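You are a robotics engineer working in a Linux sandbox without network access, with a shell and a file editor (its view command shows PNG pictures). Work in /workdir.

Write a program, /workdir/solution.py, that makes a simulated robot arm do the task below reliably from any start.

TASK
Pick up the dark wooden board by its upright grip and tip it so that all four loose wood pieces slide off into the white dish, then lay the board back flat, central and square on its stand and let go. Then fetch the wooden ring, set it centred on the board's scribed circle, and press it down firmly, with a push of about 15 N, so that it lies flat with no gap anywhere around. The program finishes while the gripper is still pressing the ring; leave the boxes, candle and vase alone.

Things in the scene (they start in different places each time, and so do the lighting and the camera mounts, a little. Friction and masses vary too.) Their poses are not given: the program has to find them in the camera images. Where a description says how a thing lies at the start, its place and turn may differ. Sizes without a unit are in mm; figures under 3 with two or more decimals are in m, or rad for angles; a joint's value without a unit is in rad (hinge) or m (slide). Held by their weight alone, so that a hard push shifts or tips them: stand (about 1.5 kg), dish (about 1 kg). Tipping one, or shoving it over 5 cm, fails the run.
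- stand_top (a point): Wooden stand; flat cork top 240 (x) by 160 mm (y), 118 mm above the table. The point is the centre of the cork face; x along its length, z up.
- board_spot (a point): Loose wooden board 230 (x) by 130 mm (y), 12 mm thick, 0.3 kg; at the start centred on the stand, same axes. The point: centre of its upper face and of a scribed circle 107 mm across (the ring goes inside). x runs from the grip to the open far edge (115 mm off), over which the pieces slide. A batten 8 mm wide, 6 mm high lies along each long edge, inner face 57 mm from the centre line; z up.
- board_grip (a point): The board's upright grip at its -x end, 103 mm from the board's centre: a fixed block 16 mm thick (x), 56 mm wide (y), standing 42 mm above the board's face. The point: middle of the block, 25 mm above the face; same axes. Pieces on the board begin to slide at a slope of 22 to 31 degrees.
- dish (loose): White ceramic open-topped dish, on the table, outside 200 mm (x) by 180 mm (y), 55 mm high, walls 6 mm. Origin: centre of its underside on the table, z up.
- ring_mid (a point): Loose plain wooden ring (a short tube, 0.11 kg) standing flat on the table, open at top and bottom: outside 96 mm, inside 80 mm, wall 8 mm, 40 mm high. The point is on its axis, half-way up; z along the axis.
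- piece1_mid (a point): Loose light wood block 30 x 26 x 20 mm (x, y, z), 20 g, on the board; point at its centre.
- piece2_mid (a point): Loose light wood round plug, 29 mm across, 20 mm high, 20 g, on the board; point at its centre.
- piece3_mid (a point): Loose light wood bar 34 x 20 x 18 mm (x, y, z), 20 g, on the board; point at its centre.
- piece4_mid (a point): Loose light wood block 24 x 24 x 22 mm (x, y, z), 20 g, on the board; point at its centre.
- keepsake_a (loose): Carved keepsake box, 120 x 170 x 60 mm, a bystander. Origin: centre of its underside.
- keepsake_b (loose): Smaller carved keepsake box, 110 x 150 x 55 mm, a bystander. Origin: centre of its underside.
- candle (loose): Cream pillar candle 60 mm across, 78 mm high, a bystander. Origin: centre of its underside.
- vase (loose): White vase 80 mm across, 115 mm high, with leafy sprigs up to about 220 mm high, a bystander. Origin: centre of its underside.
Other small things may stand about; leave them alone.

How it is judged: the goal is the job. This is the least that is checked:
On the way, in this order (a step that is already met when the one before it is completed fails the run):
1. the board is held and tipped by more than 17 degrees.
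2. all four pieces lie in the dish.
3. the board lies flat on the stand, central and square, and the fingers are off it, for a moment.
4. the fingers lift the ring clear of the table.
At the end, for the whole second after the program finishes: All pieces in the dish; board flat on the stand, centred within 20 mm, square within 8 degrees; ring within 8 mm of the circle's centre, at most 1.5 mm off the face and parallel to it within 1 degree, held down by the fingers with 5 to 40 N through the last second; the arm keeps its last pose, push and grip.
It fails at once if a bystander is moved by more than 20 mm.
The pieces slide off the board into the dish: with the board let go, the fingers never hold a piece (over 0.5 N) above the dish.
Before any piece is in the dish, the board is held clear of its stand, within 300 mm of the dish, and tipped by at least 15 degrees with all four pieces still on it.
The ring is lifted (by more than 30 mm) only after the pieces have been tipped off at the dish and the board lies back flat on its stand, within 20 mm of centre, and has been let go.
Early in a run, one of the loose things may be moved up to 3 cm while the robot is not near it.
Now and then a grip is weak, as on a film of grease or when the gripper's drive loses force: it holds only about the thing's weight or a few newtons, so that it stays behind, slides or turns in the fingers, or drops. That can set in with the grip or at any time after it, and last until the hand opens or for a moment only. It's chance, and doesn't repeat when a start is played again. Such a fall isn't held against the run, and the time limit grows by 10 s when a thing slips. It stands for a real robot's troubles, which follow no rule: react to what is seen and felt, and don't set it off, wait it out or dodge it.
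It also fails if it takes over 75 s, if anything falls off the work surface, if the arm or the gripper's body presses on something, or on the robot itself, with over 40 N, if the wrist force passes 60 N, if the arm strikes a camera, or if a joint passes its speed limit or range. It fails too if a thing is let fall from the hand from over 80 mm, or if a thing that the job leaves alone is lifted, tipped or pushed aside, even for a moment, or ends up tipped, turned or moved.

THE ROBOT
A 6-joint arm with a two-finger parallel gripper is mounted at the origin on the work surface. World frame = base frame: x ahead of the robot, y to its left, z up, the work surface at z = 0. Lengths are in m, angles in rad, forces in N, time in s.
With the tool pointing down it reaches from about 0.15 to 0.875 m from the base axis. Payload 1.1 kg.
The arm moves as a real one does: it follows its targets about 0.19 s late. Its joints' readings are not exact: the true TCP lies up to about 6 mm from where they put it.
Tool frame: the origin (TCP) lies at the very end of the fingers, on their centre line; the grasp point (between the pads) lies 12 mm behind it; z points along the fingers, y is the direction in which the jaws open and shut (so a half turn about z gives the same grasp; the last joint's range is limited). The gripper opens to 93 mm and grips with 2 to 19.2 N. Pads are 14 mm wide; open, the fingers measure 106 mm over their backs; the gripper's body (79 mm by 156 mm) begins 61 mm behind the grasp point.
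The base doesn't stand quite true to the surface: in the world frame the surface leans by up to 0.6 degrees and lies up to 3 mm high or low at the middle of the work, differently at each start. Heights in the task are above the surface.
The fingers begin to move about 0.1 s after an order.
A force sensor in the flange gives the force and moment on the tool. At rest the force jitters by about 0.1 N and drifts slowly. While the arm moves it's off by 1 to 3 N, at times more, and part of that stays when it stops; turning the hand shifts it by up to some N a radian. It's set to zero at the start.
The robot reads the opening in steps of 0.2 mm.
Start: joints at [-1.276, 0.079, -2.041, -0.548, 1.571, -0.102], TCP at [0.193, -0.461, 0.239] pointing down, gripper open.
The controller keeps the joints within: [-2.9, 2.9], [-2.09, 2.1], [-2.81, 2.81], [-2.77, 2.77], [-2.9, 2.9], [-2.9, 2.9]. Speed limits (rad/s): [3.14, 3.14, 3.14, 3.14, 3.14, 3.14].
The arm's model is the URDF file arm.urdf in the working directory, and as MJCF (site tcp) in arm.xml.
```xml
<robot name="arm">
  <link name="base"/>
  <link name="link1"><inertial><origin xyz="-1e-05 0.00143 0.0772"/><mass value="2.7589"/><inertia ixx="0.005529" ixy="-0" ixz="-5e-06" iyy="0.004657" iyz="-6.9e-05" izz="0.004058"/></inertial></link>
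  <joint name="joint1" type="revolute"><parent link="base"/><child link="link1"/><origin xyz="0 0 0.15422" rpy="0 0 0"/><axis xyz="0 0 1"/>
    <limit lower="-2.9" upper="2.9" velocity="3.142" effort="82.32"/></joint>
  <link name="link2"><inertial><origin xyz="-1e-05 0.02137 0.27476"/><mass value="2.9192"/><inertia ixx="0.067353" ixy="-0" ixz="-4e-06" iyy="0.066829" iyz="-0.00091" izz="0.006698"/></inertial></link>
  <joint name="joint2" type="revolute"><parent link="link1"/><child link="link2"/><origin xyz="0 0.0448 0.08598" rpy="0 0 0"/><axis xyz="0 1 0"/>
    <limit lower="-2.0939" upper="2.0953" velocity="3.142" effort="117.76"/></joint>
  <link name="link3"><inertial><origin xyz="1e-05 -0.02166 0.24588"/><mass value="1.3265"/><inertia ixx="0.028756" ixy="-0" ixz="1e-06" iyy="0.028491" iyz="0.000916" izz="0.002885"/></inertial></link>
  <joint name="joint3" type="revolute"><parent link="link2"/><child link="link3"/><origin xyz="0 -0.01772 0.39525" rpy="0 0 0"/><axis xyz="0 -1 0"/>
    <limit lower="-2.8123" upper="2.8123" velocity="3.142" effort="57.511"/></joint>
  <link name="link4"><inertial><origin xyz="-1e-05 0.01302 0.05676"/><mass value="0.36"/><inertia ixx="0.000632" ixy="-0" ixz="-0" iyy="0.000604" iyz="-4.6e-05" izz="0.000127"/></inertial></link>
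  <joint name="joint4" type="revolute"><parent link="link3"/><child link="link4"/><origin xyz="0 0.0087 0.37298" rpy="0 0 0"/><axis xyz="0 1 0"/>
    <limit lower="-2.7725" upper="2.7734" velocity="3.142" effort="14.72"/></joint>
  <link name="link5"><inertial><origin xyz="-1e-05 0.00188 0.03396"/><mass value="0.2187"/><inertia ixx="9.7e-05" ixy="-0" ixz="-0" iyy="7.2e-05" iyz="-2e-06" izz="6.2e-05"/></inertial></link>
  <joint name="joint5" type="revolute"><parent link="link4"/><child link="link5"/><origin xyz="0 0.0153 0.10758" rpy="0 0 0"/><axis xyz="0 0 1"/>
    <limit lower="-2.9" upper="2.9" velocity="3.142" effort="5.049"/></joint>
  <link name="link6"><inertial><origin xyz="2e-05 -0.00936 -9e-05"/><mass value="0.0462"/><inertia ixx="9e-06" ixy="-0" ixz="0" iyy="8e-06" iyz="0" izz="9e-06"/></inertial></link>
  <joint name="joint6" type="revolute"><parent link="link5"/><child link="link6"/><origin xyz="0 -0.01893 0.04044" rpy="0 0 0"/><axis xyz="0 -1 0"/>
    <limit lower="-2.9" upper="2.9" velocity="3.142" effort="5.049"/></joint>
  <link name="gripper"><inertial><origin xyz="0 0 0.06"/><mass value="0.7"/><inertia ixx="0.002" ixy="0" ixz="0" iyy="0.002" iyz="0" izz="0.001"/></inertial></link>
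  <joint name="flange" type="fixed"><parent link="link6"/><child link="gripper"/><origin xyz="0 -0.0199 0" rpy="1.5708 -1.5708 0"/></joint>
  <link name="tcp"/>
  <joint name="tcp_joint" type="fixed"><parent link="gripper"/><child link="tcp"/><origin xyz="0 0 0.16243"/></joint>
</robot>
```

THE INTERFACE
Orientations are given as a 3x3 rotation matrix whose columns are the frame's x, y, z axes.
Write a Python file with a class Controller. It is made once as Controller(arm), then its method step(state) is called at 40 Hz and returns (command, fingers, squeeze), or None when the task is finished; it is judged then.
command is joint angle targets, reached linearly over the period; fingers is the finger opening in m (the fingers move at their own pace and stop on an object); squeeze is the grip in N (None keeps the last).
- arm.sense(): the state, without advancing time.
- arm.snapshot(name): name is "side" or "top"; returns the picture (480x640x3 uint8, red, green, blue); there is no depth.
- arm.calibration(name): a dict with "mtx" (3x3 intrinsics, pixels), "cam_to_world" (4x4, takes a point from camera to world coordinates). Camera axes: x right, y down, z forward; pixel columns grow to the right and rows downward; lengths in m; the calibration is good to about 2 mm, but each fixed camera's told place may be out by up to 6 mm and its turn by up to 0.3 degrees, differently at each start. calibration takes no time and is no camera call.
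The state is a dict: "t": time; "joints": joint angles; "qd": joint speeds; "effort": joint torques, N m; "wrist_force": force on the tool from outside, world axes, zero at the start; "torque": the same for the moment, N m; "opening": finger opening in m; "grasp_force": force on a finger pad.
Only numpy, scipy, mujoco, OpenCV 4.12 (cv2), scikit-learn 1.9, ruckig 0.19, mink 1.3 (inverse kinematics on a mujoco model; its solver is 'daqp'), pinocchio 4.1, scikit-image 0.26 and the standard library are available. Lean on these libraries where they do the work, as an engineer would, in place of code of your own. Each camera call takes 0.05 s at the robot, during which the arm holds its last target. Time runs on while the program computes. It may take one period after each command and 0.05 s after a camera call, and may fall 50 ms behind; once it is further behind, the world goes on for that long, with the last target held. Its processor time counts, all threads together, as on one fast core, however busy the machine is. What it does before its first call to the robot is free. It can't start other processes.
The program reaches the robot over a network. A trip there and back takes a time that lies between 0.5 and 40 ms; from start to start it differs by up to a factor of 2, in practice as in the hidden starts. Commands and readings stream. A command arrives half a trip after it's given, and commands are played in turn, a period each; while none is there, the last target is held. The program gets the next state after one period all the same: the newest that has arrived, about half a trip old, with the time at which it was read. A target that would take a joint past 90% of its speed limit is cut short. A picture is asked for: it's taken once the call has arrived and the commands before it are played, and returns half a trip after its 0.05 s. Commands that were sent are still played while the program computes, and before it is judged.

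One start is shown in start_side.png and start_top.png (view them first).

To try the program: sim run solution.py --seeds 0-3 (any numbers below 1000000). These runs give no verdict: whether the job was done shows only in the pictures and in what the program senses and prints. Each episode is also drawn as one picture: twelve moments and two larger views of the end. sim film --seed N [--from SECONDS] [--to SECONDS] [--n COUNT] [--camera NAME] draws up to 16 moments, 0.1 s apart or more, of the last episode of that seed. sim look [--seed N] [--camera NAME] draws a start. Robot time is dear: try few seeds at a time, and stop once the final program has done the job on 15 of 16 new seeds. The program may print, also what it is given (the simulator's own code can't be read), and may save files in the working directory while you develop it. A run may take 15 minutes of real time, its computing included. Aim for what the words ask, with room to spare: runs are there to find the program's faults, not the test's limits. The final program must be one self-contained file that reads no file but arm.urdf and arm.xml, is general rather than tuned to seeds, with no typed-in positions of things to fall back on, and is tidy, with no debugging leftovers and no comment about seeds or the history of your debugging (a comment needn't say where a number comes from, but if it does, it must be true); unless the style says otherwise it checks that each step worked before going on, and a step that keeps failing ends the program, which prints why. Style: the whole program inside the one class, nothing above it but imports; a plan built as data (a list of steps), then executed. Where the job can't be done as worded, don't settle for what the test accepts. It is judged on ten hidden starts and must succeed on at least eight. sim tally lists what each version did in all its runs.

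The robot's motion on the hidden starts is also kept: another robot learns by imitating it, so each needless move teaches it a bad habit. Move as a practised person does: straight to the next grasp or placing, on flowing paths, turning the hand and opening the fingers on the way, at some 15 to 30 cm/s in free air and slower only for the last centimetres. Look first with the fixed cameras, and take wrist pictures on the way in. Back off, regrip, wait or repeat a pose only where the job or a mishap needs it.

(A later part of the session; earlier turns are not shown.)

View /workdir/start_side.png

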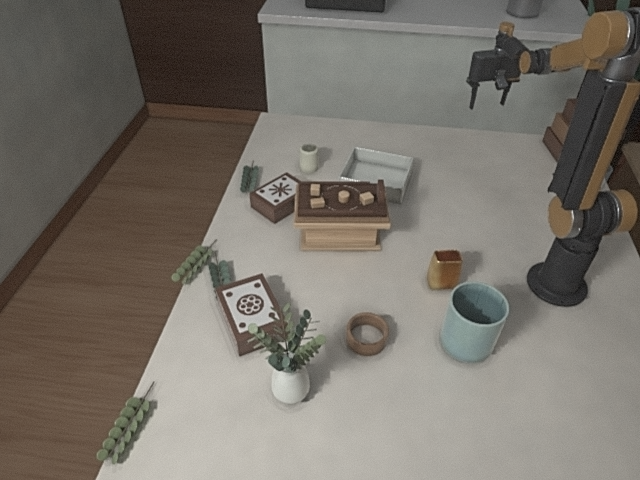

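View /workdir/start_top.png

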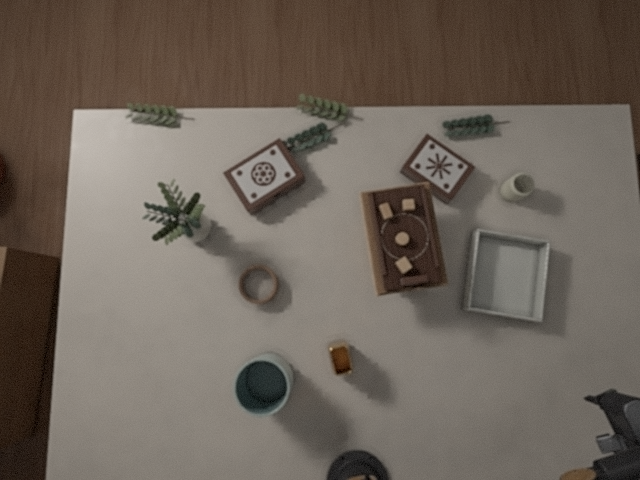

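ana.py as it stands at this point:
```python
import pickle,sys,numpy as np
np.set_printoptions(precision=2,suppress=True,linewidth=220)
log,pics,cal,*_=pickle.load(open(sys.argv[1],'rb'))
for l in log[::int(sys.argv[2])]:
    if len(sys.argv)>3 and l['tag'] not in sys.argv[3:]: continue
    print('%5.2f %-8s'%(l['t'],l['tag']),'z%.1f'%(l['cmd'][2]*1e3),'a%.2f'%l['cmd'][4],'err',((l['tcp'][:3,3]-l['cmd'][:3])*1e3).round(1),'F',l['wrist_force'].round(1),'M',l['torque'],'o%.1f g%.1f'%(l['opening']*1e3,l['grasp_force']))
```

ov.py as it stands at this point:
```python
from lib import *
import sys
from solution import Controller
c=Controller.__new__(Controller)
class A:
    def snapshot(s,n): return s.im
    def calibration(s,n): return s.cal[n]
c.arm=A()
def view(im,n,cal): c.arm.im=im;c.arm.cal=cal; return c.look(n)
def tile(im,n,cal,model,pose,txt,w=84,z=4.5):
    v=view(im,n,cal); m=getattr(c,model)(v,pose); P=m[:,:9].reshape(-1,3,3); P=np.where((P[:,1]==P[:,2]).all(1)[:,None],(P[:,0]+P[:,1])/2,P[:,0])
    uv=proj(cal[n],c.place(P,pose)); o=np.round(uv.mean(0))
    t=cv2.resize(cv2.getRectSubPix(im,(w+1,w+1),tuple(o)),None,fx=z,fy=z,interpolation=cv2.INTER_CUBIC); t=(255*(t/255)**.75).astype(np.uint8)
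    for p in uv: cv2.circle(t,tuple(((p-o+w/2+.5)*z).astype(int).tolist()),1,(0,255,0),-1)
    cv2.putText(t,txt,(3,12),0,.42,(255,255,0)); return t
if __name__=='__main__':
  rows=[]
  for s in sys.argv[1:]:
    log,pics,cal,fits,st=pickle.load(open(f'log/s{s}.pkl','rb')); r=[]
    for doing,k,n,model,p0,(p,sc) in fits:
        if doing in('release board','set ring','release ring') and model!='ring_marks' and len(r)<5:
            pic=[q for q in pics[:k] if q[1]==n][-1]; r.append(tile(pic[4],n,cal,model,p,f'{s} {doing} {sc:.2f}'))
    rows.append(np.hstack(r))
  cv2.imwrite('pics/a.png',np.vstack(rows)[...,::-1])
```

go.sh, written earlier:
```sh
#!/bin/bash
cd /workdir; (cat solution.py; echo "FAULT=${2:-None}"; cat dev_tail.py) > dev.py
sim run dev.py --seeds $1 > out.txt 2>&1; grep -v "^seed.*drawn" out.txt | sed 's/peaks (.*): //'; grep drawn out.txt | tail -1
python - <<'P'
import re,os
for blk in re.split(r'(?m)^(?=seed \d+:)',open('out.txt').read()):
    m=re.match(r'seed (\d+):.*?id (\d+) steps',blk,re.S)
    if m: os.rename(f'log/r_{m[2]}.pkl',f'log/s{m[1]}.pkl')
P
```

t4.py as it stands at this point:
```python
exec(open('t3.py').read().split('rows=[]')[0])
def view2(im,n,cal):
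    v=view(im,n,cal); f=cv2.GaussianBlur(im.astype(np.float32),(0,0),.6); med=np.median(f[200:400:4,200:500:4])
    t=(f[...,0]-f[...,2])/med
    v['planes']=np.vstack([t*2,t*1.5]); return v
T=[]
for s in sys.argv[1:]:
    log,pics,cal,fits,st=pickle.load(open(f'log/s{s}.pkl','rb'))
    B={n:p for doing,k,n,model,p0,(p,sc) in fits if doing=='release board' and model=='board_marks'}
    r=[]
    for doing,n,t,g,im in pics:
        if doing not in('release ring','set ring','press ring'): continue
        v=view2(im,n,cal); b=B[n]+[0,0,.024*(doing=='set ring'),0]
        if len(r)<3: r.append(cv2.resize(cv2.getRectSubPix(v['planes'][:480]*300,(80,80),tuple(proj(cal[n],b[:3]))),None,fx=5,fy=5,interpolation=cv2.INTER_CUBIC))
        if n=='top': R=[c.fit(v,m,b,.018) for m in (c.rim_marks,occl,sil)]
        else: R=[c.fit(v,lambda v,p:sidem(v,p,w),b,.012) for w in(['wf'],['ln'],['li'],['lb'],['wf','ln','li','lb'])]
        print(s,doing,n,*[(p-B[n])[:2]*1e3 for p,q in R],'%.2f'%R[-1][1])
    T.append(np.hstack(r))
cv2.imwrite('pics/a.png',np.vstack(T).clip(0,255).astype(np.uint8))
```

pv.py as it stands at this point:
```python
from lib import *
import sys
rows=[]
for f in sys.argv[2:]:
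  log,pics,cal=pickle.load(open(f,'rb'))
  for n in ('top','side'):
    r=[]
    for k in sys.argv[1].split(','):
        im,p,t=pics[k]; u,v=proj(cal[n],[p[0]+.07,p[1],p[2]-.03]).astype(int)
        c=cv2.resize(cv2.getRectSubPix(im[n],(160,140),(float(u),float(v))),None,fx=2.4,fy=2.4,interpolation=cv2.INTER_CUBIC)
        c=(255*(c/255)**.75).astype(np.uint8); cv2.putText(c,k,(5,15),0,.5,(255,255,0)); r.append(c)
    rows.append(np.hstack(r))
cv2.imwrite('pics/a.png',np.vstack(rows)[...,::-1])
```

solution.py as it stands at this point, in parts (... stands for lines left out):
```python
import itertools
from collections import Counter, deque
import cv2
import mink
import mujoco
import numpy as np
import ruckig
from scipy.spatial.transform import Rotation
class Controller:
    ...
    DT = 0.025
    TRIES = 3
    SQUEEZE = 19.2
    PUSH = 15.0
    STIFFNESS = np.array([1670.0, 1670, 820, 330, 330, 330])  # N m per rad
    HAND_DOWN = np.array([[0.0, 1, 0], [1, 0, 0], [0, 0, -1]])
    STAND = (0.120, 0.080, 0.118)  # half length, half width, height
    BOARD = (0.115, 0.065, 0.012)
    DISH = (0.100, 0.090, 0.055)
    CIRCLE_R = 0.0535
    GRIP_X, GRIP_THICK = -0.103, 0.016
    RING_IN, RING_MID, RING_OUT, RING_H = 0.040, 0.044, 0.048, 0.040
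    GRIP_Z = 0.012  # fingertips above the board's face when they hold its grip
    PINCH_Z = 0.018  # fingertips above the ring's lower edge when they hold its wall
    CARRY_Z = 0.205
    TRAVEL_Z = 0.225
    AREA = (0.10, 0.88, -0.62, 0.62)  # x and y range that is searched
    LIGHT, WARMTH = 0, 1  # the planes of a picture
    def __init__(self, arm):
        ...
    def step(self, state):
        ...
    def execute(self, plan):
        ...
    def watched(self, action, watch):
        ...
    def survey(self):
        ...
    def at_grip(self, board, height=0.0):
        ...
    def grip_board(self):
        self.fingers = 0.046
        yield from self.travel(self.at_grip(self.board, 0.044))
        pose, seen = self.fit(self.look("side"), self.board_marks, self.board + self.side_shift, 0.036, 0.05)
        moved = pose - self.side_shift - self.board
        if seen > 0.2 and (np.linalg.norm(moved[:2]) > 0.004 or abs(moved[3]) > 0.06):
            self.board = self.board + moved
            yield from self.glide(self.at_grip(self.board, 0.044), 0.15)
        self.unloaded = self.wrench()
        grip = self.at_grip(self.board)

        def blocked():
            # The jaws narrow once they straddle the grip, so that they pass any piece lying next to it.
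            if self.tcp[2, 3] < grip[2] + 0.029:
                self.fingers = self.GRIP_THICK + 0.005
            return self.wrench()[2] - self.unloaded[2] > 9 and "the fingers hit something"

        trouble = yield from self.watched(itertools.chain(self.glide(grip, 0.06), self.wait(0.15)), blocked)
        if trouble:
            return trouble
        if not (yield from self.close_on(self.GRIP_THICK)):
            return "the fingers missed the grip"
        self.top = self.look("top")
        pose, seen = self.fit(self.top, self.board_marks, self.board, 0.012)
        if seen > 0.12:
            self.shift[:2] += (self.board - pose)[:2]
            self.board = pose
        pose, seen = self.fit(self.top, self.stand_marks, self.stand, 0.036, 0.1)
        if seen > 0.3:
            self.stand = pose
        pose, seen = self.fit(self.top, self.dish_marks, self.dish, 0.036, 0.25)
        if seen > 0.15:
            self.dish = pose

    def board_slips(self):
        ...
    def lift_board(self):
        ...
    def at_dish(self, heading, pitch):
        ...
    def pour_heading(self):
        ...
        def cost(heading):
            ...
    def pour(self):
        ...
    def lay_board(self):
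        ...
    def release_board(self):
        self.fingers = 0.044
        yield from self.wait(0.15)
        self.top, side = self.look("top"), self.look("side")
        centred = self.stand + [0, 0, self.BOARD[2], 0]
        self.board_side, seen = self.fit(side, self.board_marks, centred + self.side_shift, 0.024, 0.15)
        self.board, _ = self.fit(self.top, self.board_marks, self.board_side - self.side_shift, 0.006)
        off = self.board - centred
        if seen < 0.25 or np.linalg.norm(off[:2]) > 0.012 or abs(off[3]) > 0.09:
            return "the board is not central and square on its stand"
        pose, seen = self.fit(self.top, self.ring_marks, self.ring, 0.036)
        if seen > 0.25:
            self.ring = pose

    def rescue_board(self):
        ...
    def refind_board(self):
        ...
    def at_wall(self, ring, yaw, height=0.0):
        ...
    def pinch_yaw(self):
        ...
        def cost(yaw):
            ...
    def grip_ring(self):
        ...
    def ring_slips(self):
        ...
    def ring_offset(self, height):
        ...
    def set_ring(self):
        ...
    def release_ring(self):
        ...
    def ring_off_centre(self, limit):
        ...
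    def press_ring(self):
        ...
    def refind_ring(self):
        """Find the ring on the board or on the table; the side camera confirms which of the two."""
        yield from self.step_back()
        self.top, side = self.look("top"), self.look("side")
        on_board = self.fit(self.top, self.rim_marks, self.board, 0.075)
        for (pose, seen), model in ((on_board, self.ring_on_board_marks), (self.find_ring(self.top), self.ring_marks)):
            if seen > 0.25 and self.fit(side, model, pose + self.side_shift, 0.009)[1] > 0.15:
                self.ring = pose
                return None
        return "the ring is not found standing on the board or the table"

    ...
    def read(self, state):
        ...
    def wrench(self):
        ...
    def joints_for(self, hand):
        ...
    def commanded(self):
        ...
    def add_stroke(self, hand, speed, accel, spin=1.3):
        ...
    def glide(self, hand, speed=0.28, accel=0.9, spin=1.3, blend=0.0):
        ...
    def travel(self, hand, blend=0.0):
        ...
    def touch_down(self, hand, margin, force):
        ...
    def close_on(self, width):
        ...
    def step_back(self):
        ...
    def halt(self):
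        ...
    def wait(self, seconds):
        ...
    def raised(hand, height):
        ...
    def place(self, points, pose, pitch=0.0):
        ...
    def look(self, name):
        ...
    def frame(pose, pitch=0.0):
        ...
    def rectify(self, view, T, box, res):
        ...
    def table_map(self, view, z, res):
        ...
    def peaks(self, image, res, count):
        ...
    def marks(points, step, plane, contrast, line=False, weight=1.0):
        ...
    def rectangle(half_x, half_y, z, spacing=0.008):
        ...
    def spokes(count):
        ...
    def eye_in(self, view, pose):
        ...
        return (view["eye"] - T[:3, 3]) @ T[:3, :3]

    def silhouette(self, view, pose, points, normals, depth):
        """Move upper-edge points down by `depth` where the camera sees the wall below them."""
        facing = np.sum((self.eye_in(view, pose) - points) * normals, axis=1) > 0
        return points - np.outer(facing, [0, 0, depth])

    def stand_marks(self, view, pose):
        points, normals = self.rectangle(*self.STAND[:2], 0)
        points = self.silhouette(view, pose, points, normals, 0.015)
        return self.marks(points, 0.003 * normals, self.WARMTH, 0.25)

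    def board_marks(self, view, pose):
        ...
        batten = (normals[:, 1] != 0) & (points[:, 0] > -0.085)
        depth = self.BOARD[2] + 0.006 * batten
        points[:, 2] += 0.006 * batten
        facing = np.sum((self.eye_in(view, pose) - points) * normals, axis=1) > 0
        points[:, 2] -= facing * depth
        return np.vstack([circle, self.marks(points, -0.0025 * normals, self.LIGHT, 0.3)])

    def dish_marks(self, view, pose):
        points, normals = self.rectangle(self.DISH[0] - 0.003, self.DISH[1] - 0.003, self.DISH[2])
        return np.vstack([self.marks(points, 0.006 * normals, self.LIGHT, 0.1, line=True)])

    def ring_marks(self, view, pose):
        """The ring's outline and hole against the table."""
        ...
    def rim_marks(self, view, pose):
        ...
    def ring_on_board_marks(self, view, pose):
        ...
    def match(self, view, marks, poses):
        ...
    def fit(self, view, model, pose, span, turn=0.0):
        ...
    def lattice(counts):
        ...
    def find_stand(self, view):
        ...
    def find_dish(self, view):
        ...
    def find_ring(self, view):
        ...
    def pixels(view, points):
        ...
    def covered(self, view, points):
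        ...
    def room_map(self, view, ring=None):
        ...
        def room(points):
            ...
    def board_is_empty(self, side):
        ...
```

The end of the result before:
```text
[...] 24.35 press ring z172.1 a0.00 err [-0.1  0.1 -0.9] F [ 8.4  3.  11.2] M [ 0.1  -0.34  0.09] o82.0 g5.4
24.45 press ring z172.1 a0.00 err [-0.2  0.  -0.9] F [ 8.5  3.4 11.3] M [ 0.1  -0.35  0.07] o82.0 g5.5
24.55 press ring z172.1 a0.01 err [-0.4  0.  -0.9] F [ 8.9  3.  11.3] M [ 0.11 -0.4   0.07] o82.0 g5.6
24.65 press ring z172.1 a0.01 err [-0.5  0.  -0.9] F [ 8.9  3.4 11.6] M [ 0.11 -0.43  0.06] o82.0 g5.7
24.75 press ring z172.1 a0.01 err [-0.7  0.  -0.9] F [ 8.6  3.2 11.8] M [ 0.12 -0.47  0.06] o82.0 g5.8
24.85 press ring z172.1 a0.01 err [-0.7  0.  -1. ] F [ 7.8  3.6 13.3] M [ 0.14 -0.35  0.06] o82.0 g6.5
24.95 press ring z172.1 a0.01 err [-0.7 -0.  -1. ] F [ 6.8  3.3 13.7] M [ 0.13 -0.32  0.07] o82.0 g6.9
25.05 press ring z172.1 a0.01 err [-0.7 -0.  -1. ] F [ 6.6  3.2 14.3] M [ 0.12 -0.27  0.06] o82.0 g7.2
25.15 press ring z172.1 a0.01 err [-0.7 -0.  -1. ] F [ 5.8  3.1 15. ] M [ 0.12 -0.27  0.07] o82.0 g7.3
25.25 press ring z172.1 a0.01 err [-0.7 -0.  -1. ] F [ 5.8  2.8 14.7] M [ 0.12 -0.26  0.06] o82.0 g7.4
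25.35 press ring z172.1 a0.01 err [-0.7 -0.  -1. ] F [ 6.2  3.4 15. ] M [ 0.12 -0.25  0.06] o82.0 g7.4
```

```bash
cd /workdir; ./go.sh 8 "('pour',0.6,99,2.0)"; python ana.py log/s8.pkl 2 pour | sed -n 8,40p; sim film --seed 8 --from 5.4 --to 8.4 --n 16
```

```text
seed 8: ran (33.57 s, 0.08 s of it while the program computed)
  {'wrist_N': 20.09, 'joint_speed': 0.57}
  printed:
    5.8 s, pour: the board slips
     off set ring [-0.4 -1.5]
     off release ring [0.8 0. ]
     off press ring [0.8 0.4]
    Done after 32.1 s.
    id 4266868 steps {'survey': 0.0, 'grip board': 0.2, 'lift board': 4.6, 'pour': 5.1, 'lay board': 16.8, 'release board': 19.7, 'grip ring': 19.9, 'set ring': 23.5, 'release ring': 27.7, 'press ring': 27.8}
1 run
seed 8 drawn, picture: /workdir/pics/film_33_8.png
 5.50 pour     z205.0 a0.01 err [11.4 25.5 -3.8] F [ 6.6  8.3 -4.1] M [-0.    0.36  0.07] o16.0 g19.3
 5.55 pour     z205.0 a0.02 err [15.  30.9 -2.1] F [ 6.9  8.5 -3.4] M [0.02 0.25 0.05] o16.0 g19.3
 5.60 pour     z205.0 a0.02 err [17.8 35.8 -1.3] F [ 6.6  7.7 -3.2] M [0.01 0.31 0.06] o16.0 g19.3
 5.65 pour     z205.0 a0.03 err [19.7 39.6 -1. ] F [ 5.8  7.6 -3.9] M [-0.01  0.32  0.04] o16.0 g19.3
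 5.70 pour     z205.0 a0.03 err [21.1 42.3 -0.9] F [ 6.2  7.9 -4.9] M [0.   0.33 0.06] o16.0 g19.3
 5.75 pour     z205.0 a0.04 err [22.1 44.  -0.8] F [ 6.   7.5 -4.3] M [-0.03  0.33  0.05] o16.0 g19.3
 5.80 pour     z205.0 a0.04 err [17.8 34.3 -0.1] F [ 7.4  9.6 -2.1] M [ 0.07 -0.07  0.04] o16.7 g2.1
 5.85 pour     z205.0 a0.04 err [13.1 23.2  0.7] F [ 7.3  6.9 -1.4] M [ 0.01 -0.09  0.05] o20.1 g2.0
 5.90 pour     z205.0 a0.04 err [ 6.9 11.3  0.6] F [ 3.3  6.2 -1.7] M [-0.18  0.53  0.03] o18.8 g1.3
 5.95 pour     z205.0 a0.04 err [1.6 0.8 0.7] F [ 6.9  6.9 -1.9] M [-0.02 -0.01  0.02] o17.2 g1.9
 6.00 pour     z205.0 a0.03 err [-3.2 -9.1  1. ] F [ 5.9  6.1 -2. ] M [-0.06  0.04  0.04] o17.2 g1.9
 6.05 pour     z205.0 a0.03 err [ -7.9 -18.5   0.9] F [ 5.6  6.  -2.3] M [-0.07  0.05  0.05] o17.1 g1.9
 6.10 pour     z205.0 a0.02 err [-12.7 -27.4   0.8] F [ 5.3  5.7 -1.3] M [-0.12  0.12  0.04] o17.1 g2.0
 6.15 pour     z205.0 a0.02 err [-17.  -34.6   0.3] F [ 5.3  5.8 -2.5] M [-0.07  0.15  0.  ] o17.2 g2.0
 6.20 pour     z205.0 a0.01 err [-19.4 -39.5   0.3] F [ 5.4  6.9 -1.4] M [-0.07  0.12  0.02] o17.4 g2.0
 6.25 pour     z205.0 a0.01 err [-20.3 -41.7   0.4] F [ 5.2  6.3 -1.4] M [-0.08  0.1   0.  ] o17.7 g2.1
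 6.30 pour     z204.8 a0.01 err [-19.9 -41.    0.5] F [ 5.8  7.2 -1.1] M [-0.06  0.09 -0.01] o18.0 g2.1
 6.35 pour     z203.8 a0.00 err [-18.2 -37.6   1.5] F [ 6.8  7.8 -2.3] M [-0.04  0.06 -0.01] o18.3 g2.2
 6.40 pour     z201.0 a0.00 err [-15.6 -32.2   4.3] F [ 6.3  6.4 -2.4] M [-0.02  0.06 -0.  ] o18.8 g2.2
 6.45 pour     z196.3 a0.00 err [-12.3 -25.3   8.8] F [ 6.5  7.6 -1.7] M [-0.01  0.03 -0.02] o19.1 g2.4
 6.50 pour     z190.5 a0.00 err [ -8.9 -18.2  13.9] F [ 6.5  6.7 -1.5] M [-0.01  0.03 -0.02] o19.3 g2.5
 6.55 pour     z184.5 a0.00 err [ -5.8 -11.9  18.4] F [ 6.4  7.  -1.4] M [ 0.02  0.03 -0.02] o19.3 g2.4
 6.60 pour     z178.5 a0.00 err [-3.5 -7.3 21.7] F [ 6.2  7.3 -1.2] M [0.04 0.01 0.  ] o19.3 g2.1
 6.65 pour     z172.5 a0.00 err [-1.7 -4.2 24. ] F [ 5.5  7.4 -1. ] M [0.04 0.05 0.01] o19.1 g2.0
 6.70 pour     z166.5 a0.00 err [-0.3 -2.4 25.7] F [ 6.4  7.6 -2.1] M [0.04 0.03 0.01] o19.0 g1.9
 6.75 pour     z160.5 a0.00 err [ 0.4 -1.3 26.4] F [ 6.1  7.6 -1.3] M [0.02 0.06 0.02] o19.0 g1.9
 6.80 pour     z155.0 a0.00 err [ 0.6 -0.7 26.2] F [ 5.6  7.4 -1.4] M [0.02 0.07 0.02] o18.8 g1.9
 6.85 pour     z150.8 a0.00 err [ 0.8 -0.4 24.6] F [ 5.1  7.1 -1.4] M [0.02 0.06 0.03] o18.6 g1.9
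 6.90 pour     z148.7 a0.00 err [ 0.9 -0.2 20.9] F [ 5.8  7.4 -1.1] M [0.01 0.07 0.03] o18.6 g2.0
 6.95 pour     z148.0 a0.00 err [ 0.9 -0.1 15.9] F [4.7 7.5 1.2] M [0.01 0.21 0.01] o18.5 g2.1
 7.00 pour     z162.2 a0.00 err [ 1.7 -0.  -2.3] F [-5.5  6.8 22.5] M [-0.18  1.86 -0.17] o18.0 g19.1
 7.05 pour     z162.2 a0.00 err [ 4.8  0.  -2.5] F [ 0.4  7.3 22.7] M [-0.19  1.07 -0.08] o17.5 g17.9
 7.10 pour     z162.2 a0.00 err [ 4.9  0.  -2.4] F [9.8 7.5 4.2] M [-0.04 -0.6   0.01] o18.0 g1.4
picture: /workdir/pics/part_0_8.png
```

View /workdir/pics/part_0_8.png

```bash
cd /workdir; ./go.sh 9-15
```

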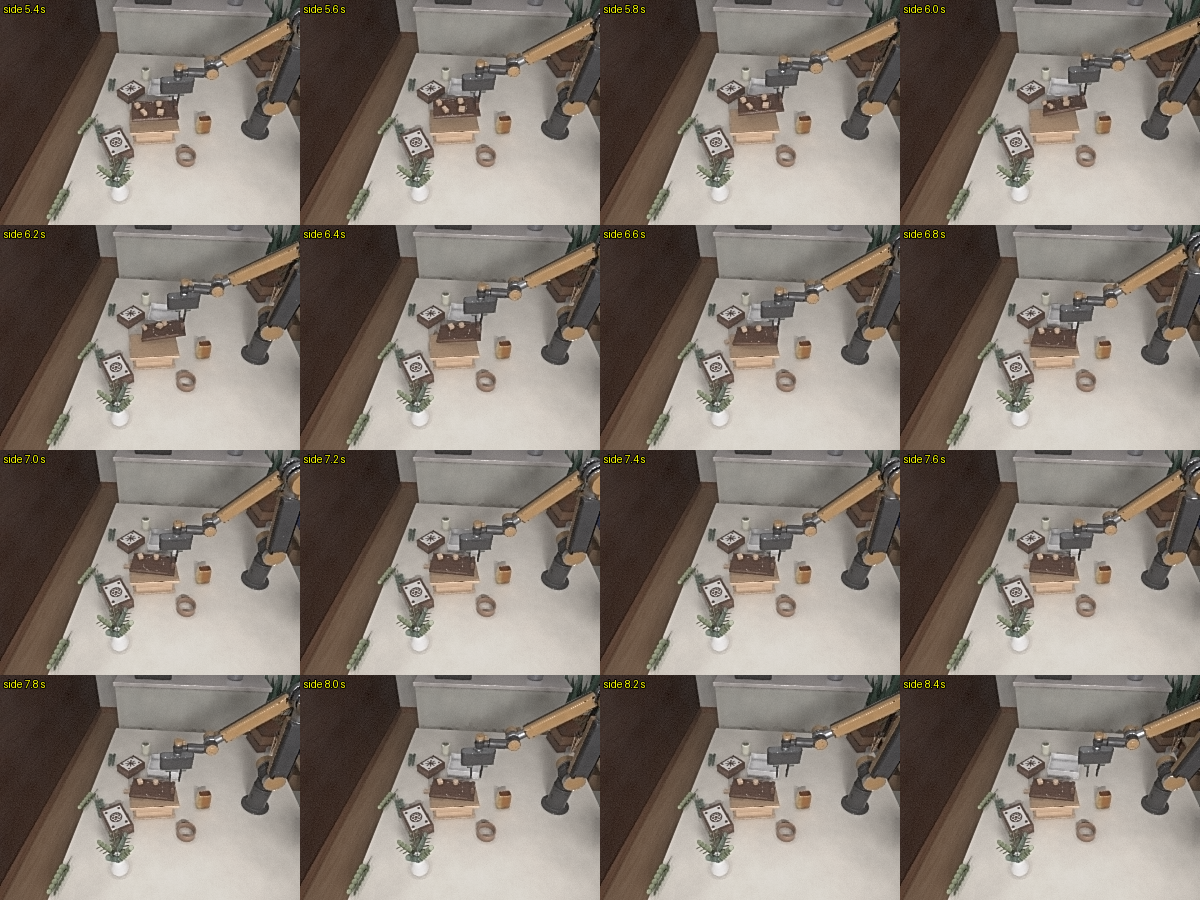

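```text
seed 9: ran (27.27 s, 0.09 s of it while the program computed)
  {'wrist_N': 14.26, 'joint_speed': 0.28}
  printed:
     off set ring [1.1 4.9]
     off release ring [-0.4  0. ]
     off press ring [-0.4  0.4]
    Done after 25.8 s.
    id 4092390 steps {'survey': 0.0, 'grip board': 0.3, 'lift board': 4.6, 'pour': 5.2, 'lay board': 10.2, 'release board': 13.4, 'grip ring': 13.6, 'set ring': 17.2, 'release ring': 21.4, 'press ring': 21.4}
seed 10: ran (27.71 s, 0.12 s of it while the program computed)
  {'wrist_N': 15.15, 'joint_speed': 0.31}
  printed:
     off set ring [ 0.8 -3. ]
     off release ring [1.5 0. ]
     off press ring [0.7 0.4]
    Done after 26.2 s.
    id 4358213 steps {'survey': 0.0, 'grip board': 0.2, 'lift board': 4.4, 'pour': 5.0, 'lay board': 9.9, 'release board': 13.0, 'grip ring': 13.2, 'set ring': 17.3, 'release ring': 21.8, 'press ring': 21.9}
seed 11: ran (34.46 s, 0.23 s of it while the program computed)
  {'wrist_N': 15.89, 'joint_speed': 0.29}
  printed:
    12.8 s, release board: the board is not central and square on its stand
     off set ring [ 1.5 11.6]
     off release ring [ 0.7 -3.4]
     off press ring [ 2.3 -0.4]
    Done after 32.9 s.
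    id 3923820 steps {'survey': 0.0, 'grip board': 0.2, 'lift board': 4.2, 'pour': 4.8, 'lay board': 9.7, 'release board': 12.7, 'grip ring': 19.9, 'set ring': 23.9, 'release ring': 28.3, 'press ring': 28.4}
seed 12: ran (26.72 s, 0.07 s of it while the program computed)
  {'wrist_N': 15.83, 'joint_speed': 0.35}
  printed:
     off set ring [ 1.1 -4.1]
     off release ring [ 0.7 -0.4]
     off press ring [3.  0.4]
    Done after 25.2 s.
    id 4016976 steps {'survey': 0.0, 'grip board': 0.2, 'lift board': 4.6, 'pour': 5.2, 'lay board': 10.2, 'release board': 13.3, 'grip ring': 13.5, 'set ring': 16.8, 'release ring': 20.8, 'press ring': 20.9}
seed 13: ran (27.52 s)
  {'wrist_N': 15.74, 'joint_speed': 0.33}
  printed:
     off set ring [ 2.6 -3.8]
     off release ring [0. 0.]
     off press ring [-0.4  0. ]
    Done after 26.1 s.
    id 4320198 steps {'survey': 0.0, 'grip board': 0.2, 'lift board': 4.4, 'pour': 5.0, 'lay board': 9.7, 'release board': 12.5, 'grip ring': 12.7, 'set ring': 16.9, 'release ring': 21.5, 'press ring': 21.6}
seed 14: ran (26.83 s, 0.05 s of it while the program computed)
  {'wrist_N': 15.25, 'joint_speed': 0.31}
  printed:
     off set ring [ 0.  -2.6]
     off release ring [-1.1 -0.4]
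     off press ring [1.1 1.5]
    Done after 25.4 s.
    id 4157017 steps {'survey': 0.0, 'grip board': 0.2, 'lift board': 4.6, 'pour': 5.2, 'lay board': 10.1, 'release board': 13.1, 'grip ring': 13.3, 'set ring': 16.9, 'release ring': 21.1, 'press ring': 21.2}
seed 15: ran (26.9 s, 0.07 s of it while the program computed)
  {'wrist_N': 16.29, 'joint_speed': 0.33}
  printed:
     off set ring [-0.4 -1.1]
     off release ring [-0.4 -0.4]
     off press ring [1.1 0.4]
    Done after 25.4 s.
    id 3955111 steps {'survey': 0.0, 'grip board': 0.2, 'lift board': 4.3, 'pour': 4.9, 'lay board': 9.9, 'release board': 13.0, 'grip ring': 13.2, 'set ring': 16.7, 'release ring': 20.6, 'press ring': 20.7}
7 run
seed 15 drawn, picture: /workdir/pics/film_40_15.png
```

```bash
cd /workdir; cat > fl.py <<'E'
import pickle,sys,numpy as np
np.set_printoptions(precision=1,suppress=True,linewidth=200)
for s in sys.argv[1:]:
    log,pics,cal,fits,st=pickle.load(open(f'log/s{s}.pkl','rb')); print('seed',s)
    for doing,k,n,model,p0,(p,sc) in fits: print('  %-14s %-4s %-20s'%(doing,n,model),p*1e3,(p-p0)*1e3,'%.2f'%sc)
E
python fl.py 11; python ana.py log/s11.pkl 4 'lay board' 'release board' | sed -n 18,36p
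python - <<'E'
from ov import *
T=[]
for s in range(3,16):
    log,pics,cal,fits,st=pickle.load(open(f'log/s{s}.pkl','rb'))
    im=[p for p in pics if p[0]=='release board' and p[1]=='top'][0][4]; d=st['dish']
    o=ortho(im,cal['top'],.02,d[0]-.16,d[0]+.16,d[1]-.16,d[1]+.16,.001)[:320,:320]; T.append((255*(o/255)**.75).astype(np.uint8))
    mv=[(model,((p-p0)*1e3).round()) for doing,k,n,model,p0,(p,sc) in fits if doing in('grip board','release board') and model in('dish_marks','ring_marks','stand_marks') and np.linalg.norm((p-p0)[:2])>.003]
    print(s,mv,[round(sc,2) for doing,k,n,model,p0,(p,sc) in fits if doing in('grip board','release board','set ring','release ring','press ring')])
T+=[T[0]*0]*2
cv2.imwrite('pics/a.png',np.vstack([np.hstack(T[i*5:i*5+5]) for i in range(3)])[...,::-1])
E
```

View /workdir/pics/a.png

```text
seed 11
  survey         top  stand_marks          [ 525.   -88.6  118.  -278.6] [ 0.4 -0.8  0.   7.5] 0.66
  survey         top  board_marks          [ 526.1  -90.1  130.  -278.6] [ 1.1 -1.5  0.   0. ] 0.28
  survey         side board_marks          [ 538.5  -89.3  130.  -282.3] [12.4  0.8  0.  -3.8] 0.32
  survey         top  dish_marks           [376.8 205.9   0.  157.5] [  0.7   1.9   0.  157.5] 0.49
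  survey         top  ring_marks           [ 427.3 -422.5    0.     0. ] [-0.7  1.5  0.   0. ] 0.63
  survey         top  ring_marks           [768.4 186.    0.    0. ] [0.4 6.  0.  0. ] 0.19
  grip board     side board_marks          [ 538.5  -89.3  130.  -282.3] [ 0.   0.   0.  -3.7] 0.35
  grip board     top  board_marks          [ 523.9  -99.5  130.  -278.6] [-2.3 -9.4  0.   0. ] 0.20
  grip board     top  stand_marks          [ 524.3  -88.6  118.  -278.6] [-0.7  0.   0.   0. ] 0.61
  grip board     top  dish_marks           [382.  185.3   0.  157.5] [  5.3 -20.6   0.    0. ] 0.49
  release board  side board_marks          [ 542.6  -80.   130.  -154.8] [  6.    7.9   0.  123.8] 0.32
  release board  top  board_marks          [ 529.9  -80.   130.  -154.8] [-0.4  0.8  0.   0. ] 0.37
  release board  side board_marks          [ 542.3  -80.   130.  -297.3] [   0.    -0.8    0.  -142.5] 0.41
  grip board     side board_marks          [ 542.6  -80.   130.  -297.3] [0.4 0.  0.  0. ] 0.40
  grip board     top  board_marks          [ 531.   -80.3  130.  -297.3] [1.1 0.4 0.  0. ] 0.29
  grip board     top  stand_marks          [ 524.6  -88.6  118.  -278.6] [0.4 0.  0.  0. ] 0.63
  grip board     top  dish_marks           [382.  185.3   0.  157.5] [0. 0. 0. 0.] 0.49
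  release board  side board_marks          [ 538.5  -89.3  130.  -282.3] [ 1.5 -1.5  0.  -3.7] 0.46
  release board  top  board_marks          [ 526.1  -89.7  130.  -282.3] [0.  0.4 0.  0. ] 0.26
  release board  top  ring_marks           [ 427.6 -422.5    0.     0. ] [0.4 0.  0.  0. ] 0.68
  set ring       side ring_on_board_marks  [ 540.   -81.8  154.  -282.3] [1.5 7.5 0.  0. ] 0.39
  set ring       top  rim_marks            [ 527.6  -78.1  154.  -282.3] [ 0.  11.6  0.   0. ] 0.52
  release ring   side ring_on_board_marks  [ 539.3  -92.7  130.  -282.3] [ 0.7 -3.4  0.   0. ] 0.33
  release ring   top  rim_marks            [ 526.9  -93.1  130.  -282.3] [ 0.  -3.4  0.   0. ] 0.48
  press ring     side ring_on_board_marks  [ 540.8  -92.7  130.  -282.3] [ 2.3 -3.4  0.   0. ] 0.33
  press ring     top  rim_marks            [ 528.4  -90.1  130.  -282.3] [ 0.  -0.4  0.   0. ] 0.44
11.47 lay board z198.8 a0.00 err [-27.3  24.1   6.2] F [ 1.8  2.8 -2.4] M [ 0.03  0.2  -0.03] o16.0 g19.2
11.57 lay board z187.5 a0.00 err [-14.5  12.6  16.3] F [ 2.2  2.2 -2.6] M [-0.01  0.16 -0.02] o16.0 g19.2
11.68 lay board z175.5 a0.00 err [-6.1  4.9 23.1] F [ 2.3  2.3 -2.1] M [ 0.02  0.18 -0.03] o16.0 g19.2
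11.78 lay board z163.5 a0.00 err [-1.7  1.5 26.6] F [ 2.6  2.7 -1. ] M [ 0.04  0.19 -0.02] o16.0 g19.2
11.88 lay board z152.7 a0.00 err [-0.1  0.3 26.6] F [ 1.7  2.  -2. ] M [ 0.07  0.23 -0.02] o16.0 g19.2
11.97 lay board z148.2 a0.00 err [ 0.2 -0.  19.4] F [ 1.6  2.9 -1.9] M [ 0.07  0.23 -0.02] o16.0 g19.2
12.07 lay board z147.5 a0.00 err [ 0.1 -0.1  9.7] F [ 2.2  3.  -2.3] M [ 0.07  0.25 -0.03] o16.0 g19.2
12.18 lay board z146.0 a0.00 err [-0.1 -0.   5.4] F [ 1.1  2.7 -2.4] M [ 0.08  0.24 -0.02] o16.0 g19.2
12.28 lay board z144.4 a0.00 err [ 0.2 -0.1  4.6] F [ 1.3  2.3 -2.3] M [ 0.06  0.23 -0.01] o16.0 g19.2
12.38 lay board z142.8 a0.00 err [ 0.3 -0.2  4.4] F [ 1.9  2.5 -2.2] M [ 0.08  0.25 -0.01] o16.0 g19.2
12.47 lay board z141.2 a0.00 err [ 0.2 -0.2  4.1] F [ 1.6  2.9 -1.9] M [ 0.08  0.24 -0.02] o16.0 g19.2
12.57 lay board z139.6 a0.00 err [ 0.4 -0.2  4.2] F [ 1.4  2.5 -1.2] M [ 0.08  0.08 -0.01] o15.8 g19.2
12.68 lay board z138.0 a0.00 err [ 0.8 -0.3  4.6] F [-0.   2.1  0.8] M [ 0.08  0.03 -0.03] o15.8 g19.2
12.78 release board z142.8 a0.00 err [ 1.9 -0.5 -0.5] F [-3.6  3.4 11.8] M [ 0.44  0.96 -0.  ] o15.8 g19.2
13.03 release board z142.8 a0.00 err [-0.1 -0.1 -1.2] F [1.6 2.8 0.2] M [ 0.02  0.   -0.01] o43.0 g0.0
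13.13 release board z142.8 a0.00 err [-0.2 -0.1 -0.8] F [1.5 3.4 0.1] M [ 0.01  0.02 -0.02] o43.9 g0.0
13.23 release board z142.8 a0.00 err [-0.3 -0.1 -0.5] F [ 1.6  3.2 -0.4] M [ 0.   -0.   -0.01] o43.9 g0.0
13.33 release board z143.0 a0.00 err [-0.3 -0.1 -0.6] F [ 1.6  3.2 -0.1] M [ 0.    0.   -0.02] o43.9 g0.0
13.43 release board z146.9 a0.00 err [-0.3 -0.1 -4.4] F [ 1.7  3.  -0.1] M [ 0.01  0.01 -0.01] o43.9 g0.0
3 [('dish_marks', array([-20.,   0.,   0.,   0.]))] [np.float64(0.45), np.float64(0.18), np.float64(0.62), np.float64(0.32), np.float64(0.58), np.float64(0.28), np.float64(0.51), np.float64(0.41), np.float64(0.51), np.float64(0.36), np.float64(0.52), np.float64(0.34), np.float64(0.32)]
4 [('dish_marks', array([-9., 14.,  0.,  4.]))] [np.float64(0.53), np.float64(0.24), np.float64(0.56), np.float64(0.52), np.float64(0.64), np.float64(0.34), np.float64(0.48), np.float64(0.44), np.float64(0.67), np.float64(0.41), np.float64(0.68), np.float64(0.4), np.float64(0.45)]
5 [('dish_marks', array([ 18., -14.,   0.,   4.]))] [np.float64(0.41), np.float64(0.32), np.float64(0.61), np.float64(0.43), np.float64(0.56), np.float64(0.37), np.float64(0.45), np.float64(0.44), np.float64(0.55), np.float64(0.41), np.float64(0.5), np.float64(0.37), np.float64(0.29)]
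6 [('dish_marks', array([-18.,  -9.,   0.,   0.]))] [np.float64(0.47), np.float64(0.27), np.float64(0.47), np.float64(0.36), np.float64(0.77), np.float64(0.33), np.float64(0.43), np.float64(0.47), np.float64(0.5), np.float64(0.42), np.float64(0.48), np.float64(0.44), np.float64(0.43)]
7 [('ring_marks', array([23.,  8.,  0.,  0.]))] [np.float64(0.42), np.float64(0.35), np.float64(0.6), np.float64(0.46), np.float64(0.59), np.float64(0.39), np.float64(0.47), np.float64(0.37), np.float64(0.52), np.float64(0.32), np.float64(0.53), np.float64(0.32), np.float64(0.35)]
8 [('dish_marks', array([17.,  3.,  0.,  0.]))] [np.float64(0.45), np.float64(0.18), np.float64(0.59), np.float64(0.5), np.float64(0.58), np.float64(0.47), np.float64(0.36), np.float64(0.6), np.float64(0.66), np.float64(0.35), np.float64(0.43), np.float64(0.43), np.float64(0.55), np.float64(0.41), np.float64(0.56), np.float64(0.42), np.float64(0.49)]
9 [('dish_marks', array([-14.,  20.,   0.,   8.]))] [np.float64(0.4), np.float64(0.3), np.float64(0.61), np.float64(0.56), np.float64(0.59), np.float64(0.39), np.float64(0.41), np.float64(0.42), np.float64(0.54), np.float64(0.37), np.float64(0.49), np.float64(0.33), np.float64(0.37)]
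10 [('ring_marks', array([-14.,  11.,   0.,   0.]))] [np.float64(0.4), np.float64(0.21), np.float64(0.5), np.float64(0.48), np.float64(0.58), np.float64(0.38), np.float64(0.49), np.float64(0.39), np.float64(0.53), np.float64(0.35), np.float64(0.61), np.float64(0.34), np.float64(0.49)]
11 [('dish_marks', array([  5., -21.,   0.,   0.]))] [np.float64(0.35), np.float64(0.2), np.float64(0.61), np.float64(0.49), np.float64(0.32), np.float64(0.37), np.float64(0.41), np.float64(0.4), np.float64(0.29), np.float64(0.63), np.float64(0.49), np.float64(0.46), np.float64(0.26), np.float64(0.68), np.float64(0.39), np.float64(0.52), np.float64(0.33), np.float64(0.48), np.float64(0.33), np.float64(0.44)]
12 [('dish_marks', array([20.,  9.,  0.,  0.]))] [np.float64(0.5), np.float64(0.23), np.float64(0.54), np.float64(0.6), np.float64(0.7), np.float64(0.37), np.float64(0.56), np.float64(0.49), np.float64(0.46), np.float64(0.43), np.float64(0.45), np.float64(0.42), np.float64(0.45)]
13 [('ring_marks', array([ 15., -20.,   0.,   0.]))] [np.float64(0.44), np.float64(0.09), np.float64(0.48), np.float64(0.46), np.float64(0.65), np.float64(0.27), np.float64(0.39), np.float64(0.36), np.float64(0.44), np.float64(0.37), np.float64(0.44), np.float64(0.37), np.float64(0.37)]
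14 [('ring_marks', array([-15.,   5.,   0.,   0.]))] [np.float64(0.38), np.float64(0.29), np.float64(0.61), np.float64(0.59), np.float64(0.64), np.float64(0.44), np.float64(0.47), np.float64(0.44), np.float64(0.52), np.float64(0.38), np.float64(0.48), np.float64(0.34), np.float64(0.44)]
15 [('dish_marks', array([-12., -24.,   0.,   0.]))] [np.float64(0.42), np.float64(0.15), np.float64(0.49), np.float64(0.42), np.float64(0.57), np.float64(0.31), np.float64(0.4), np.float64(0.37), np.float64(0.44), np.float64(0.33), np.float64(0.43), np.float64(0.35), np.float64(0.35)]
```

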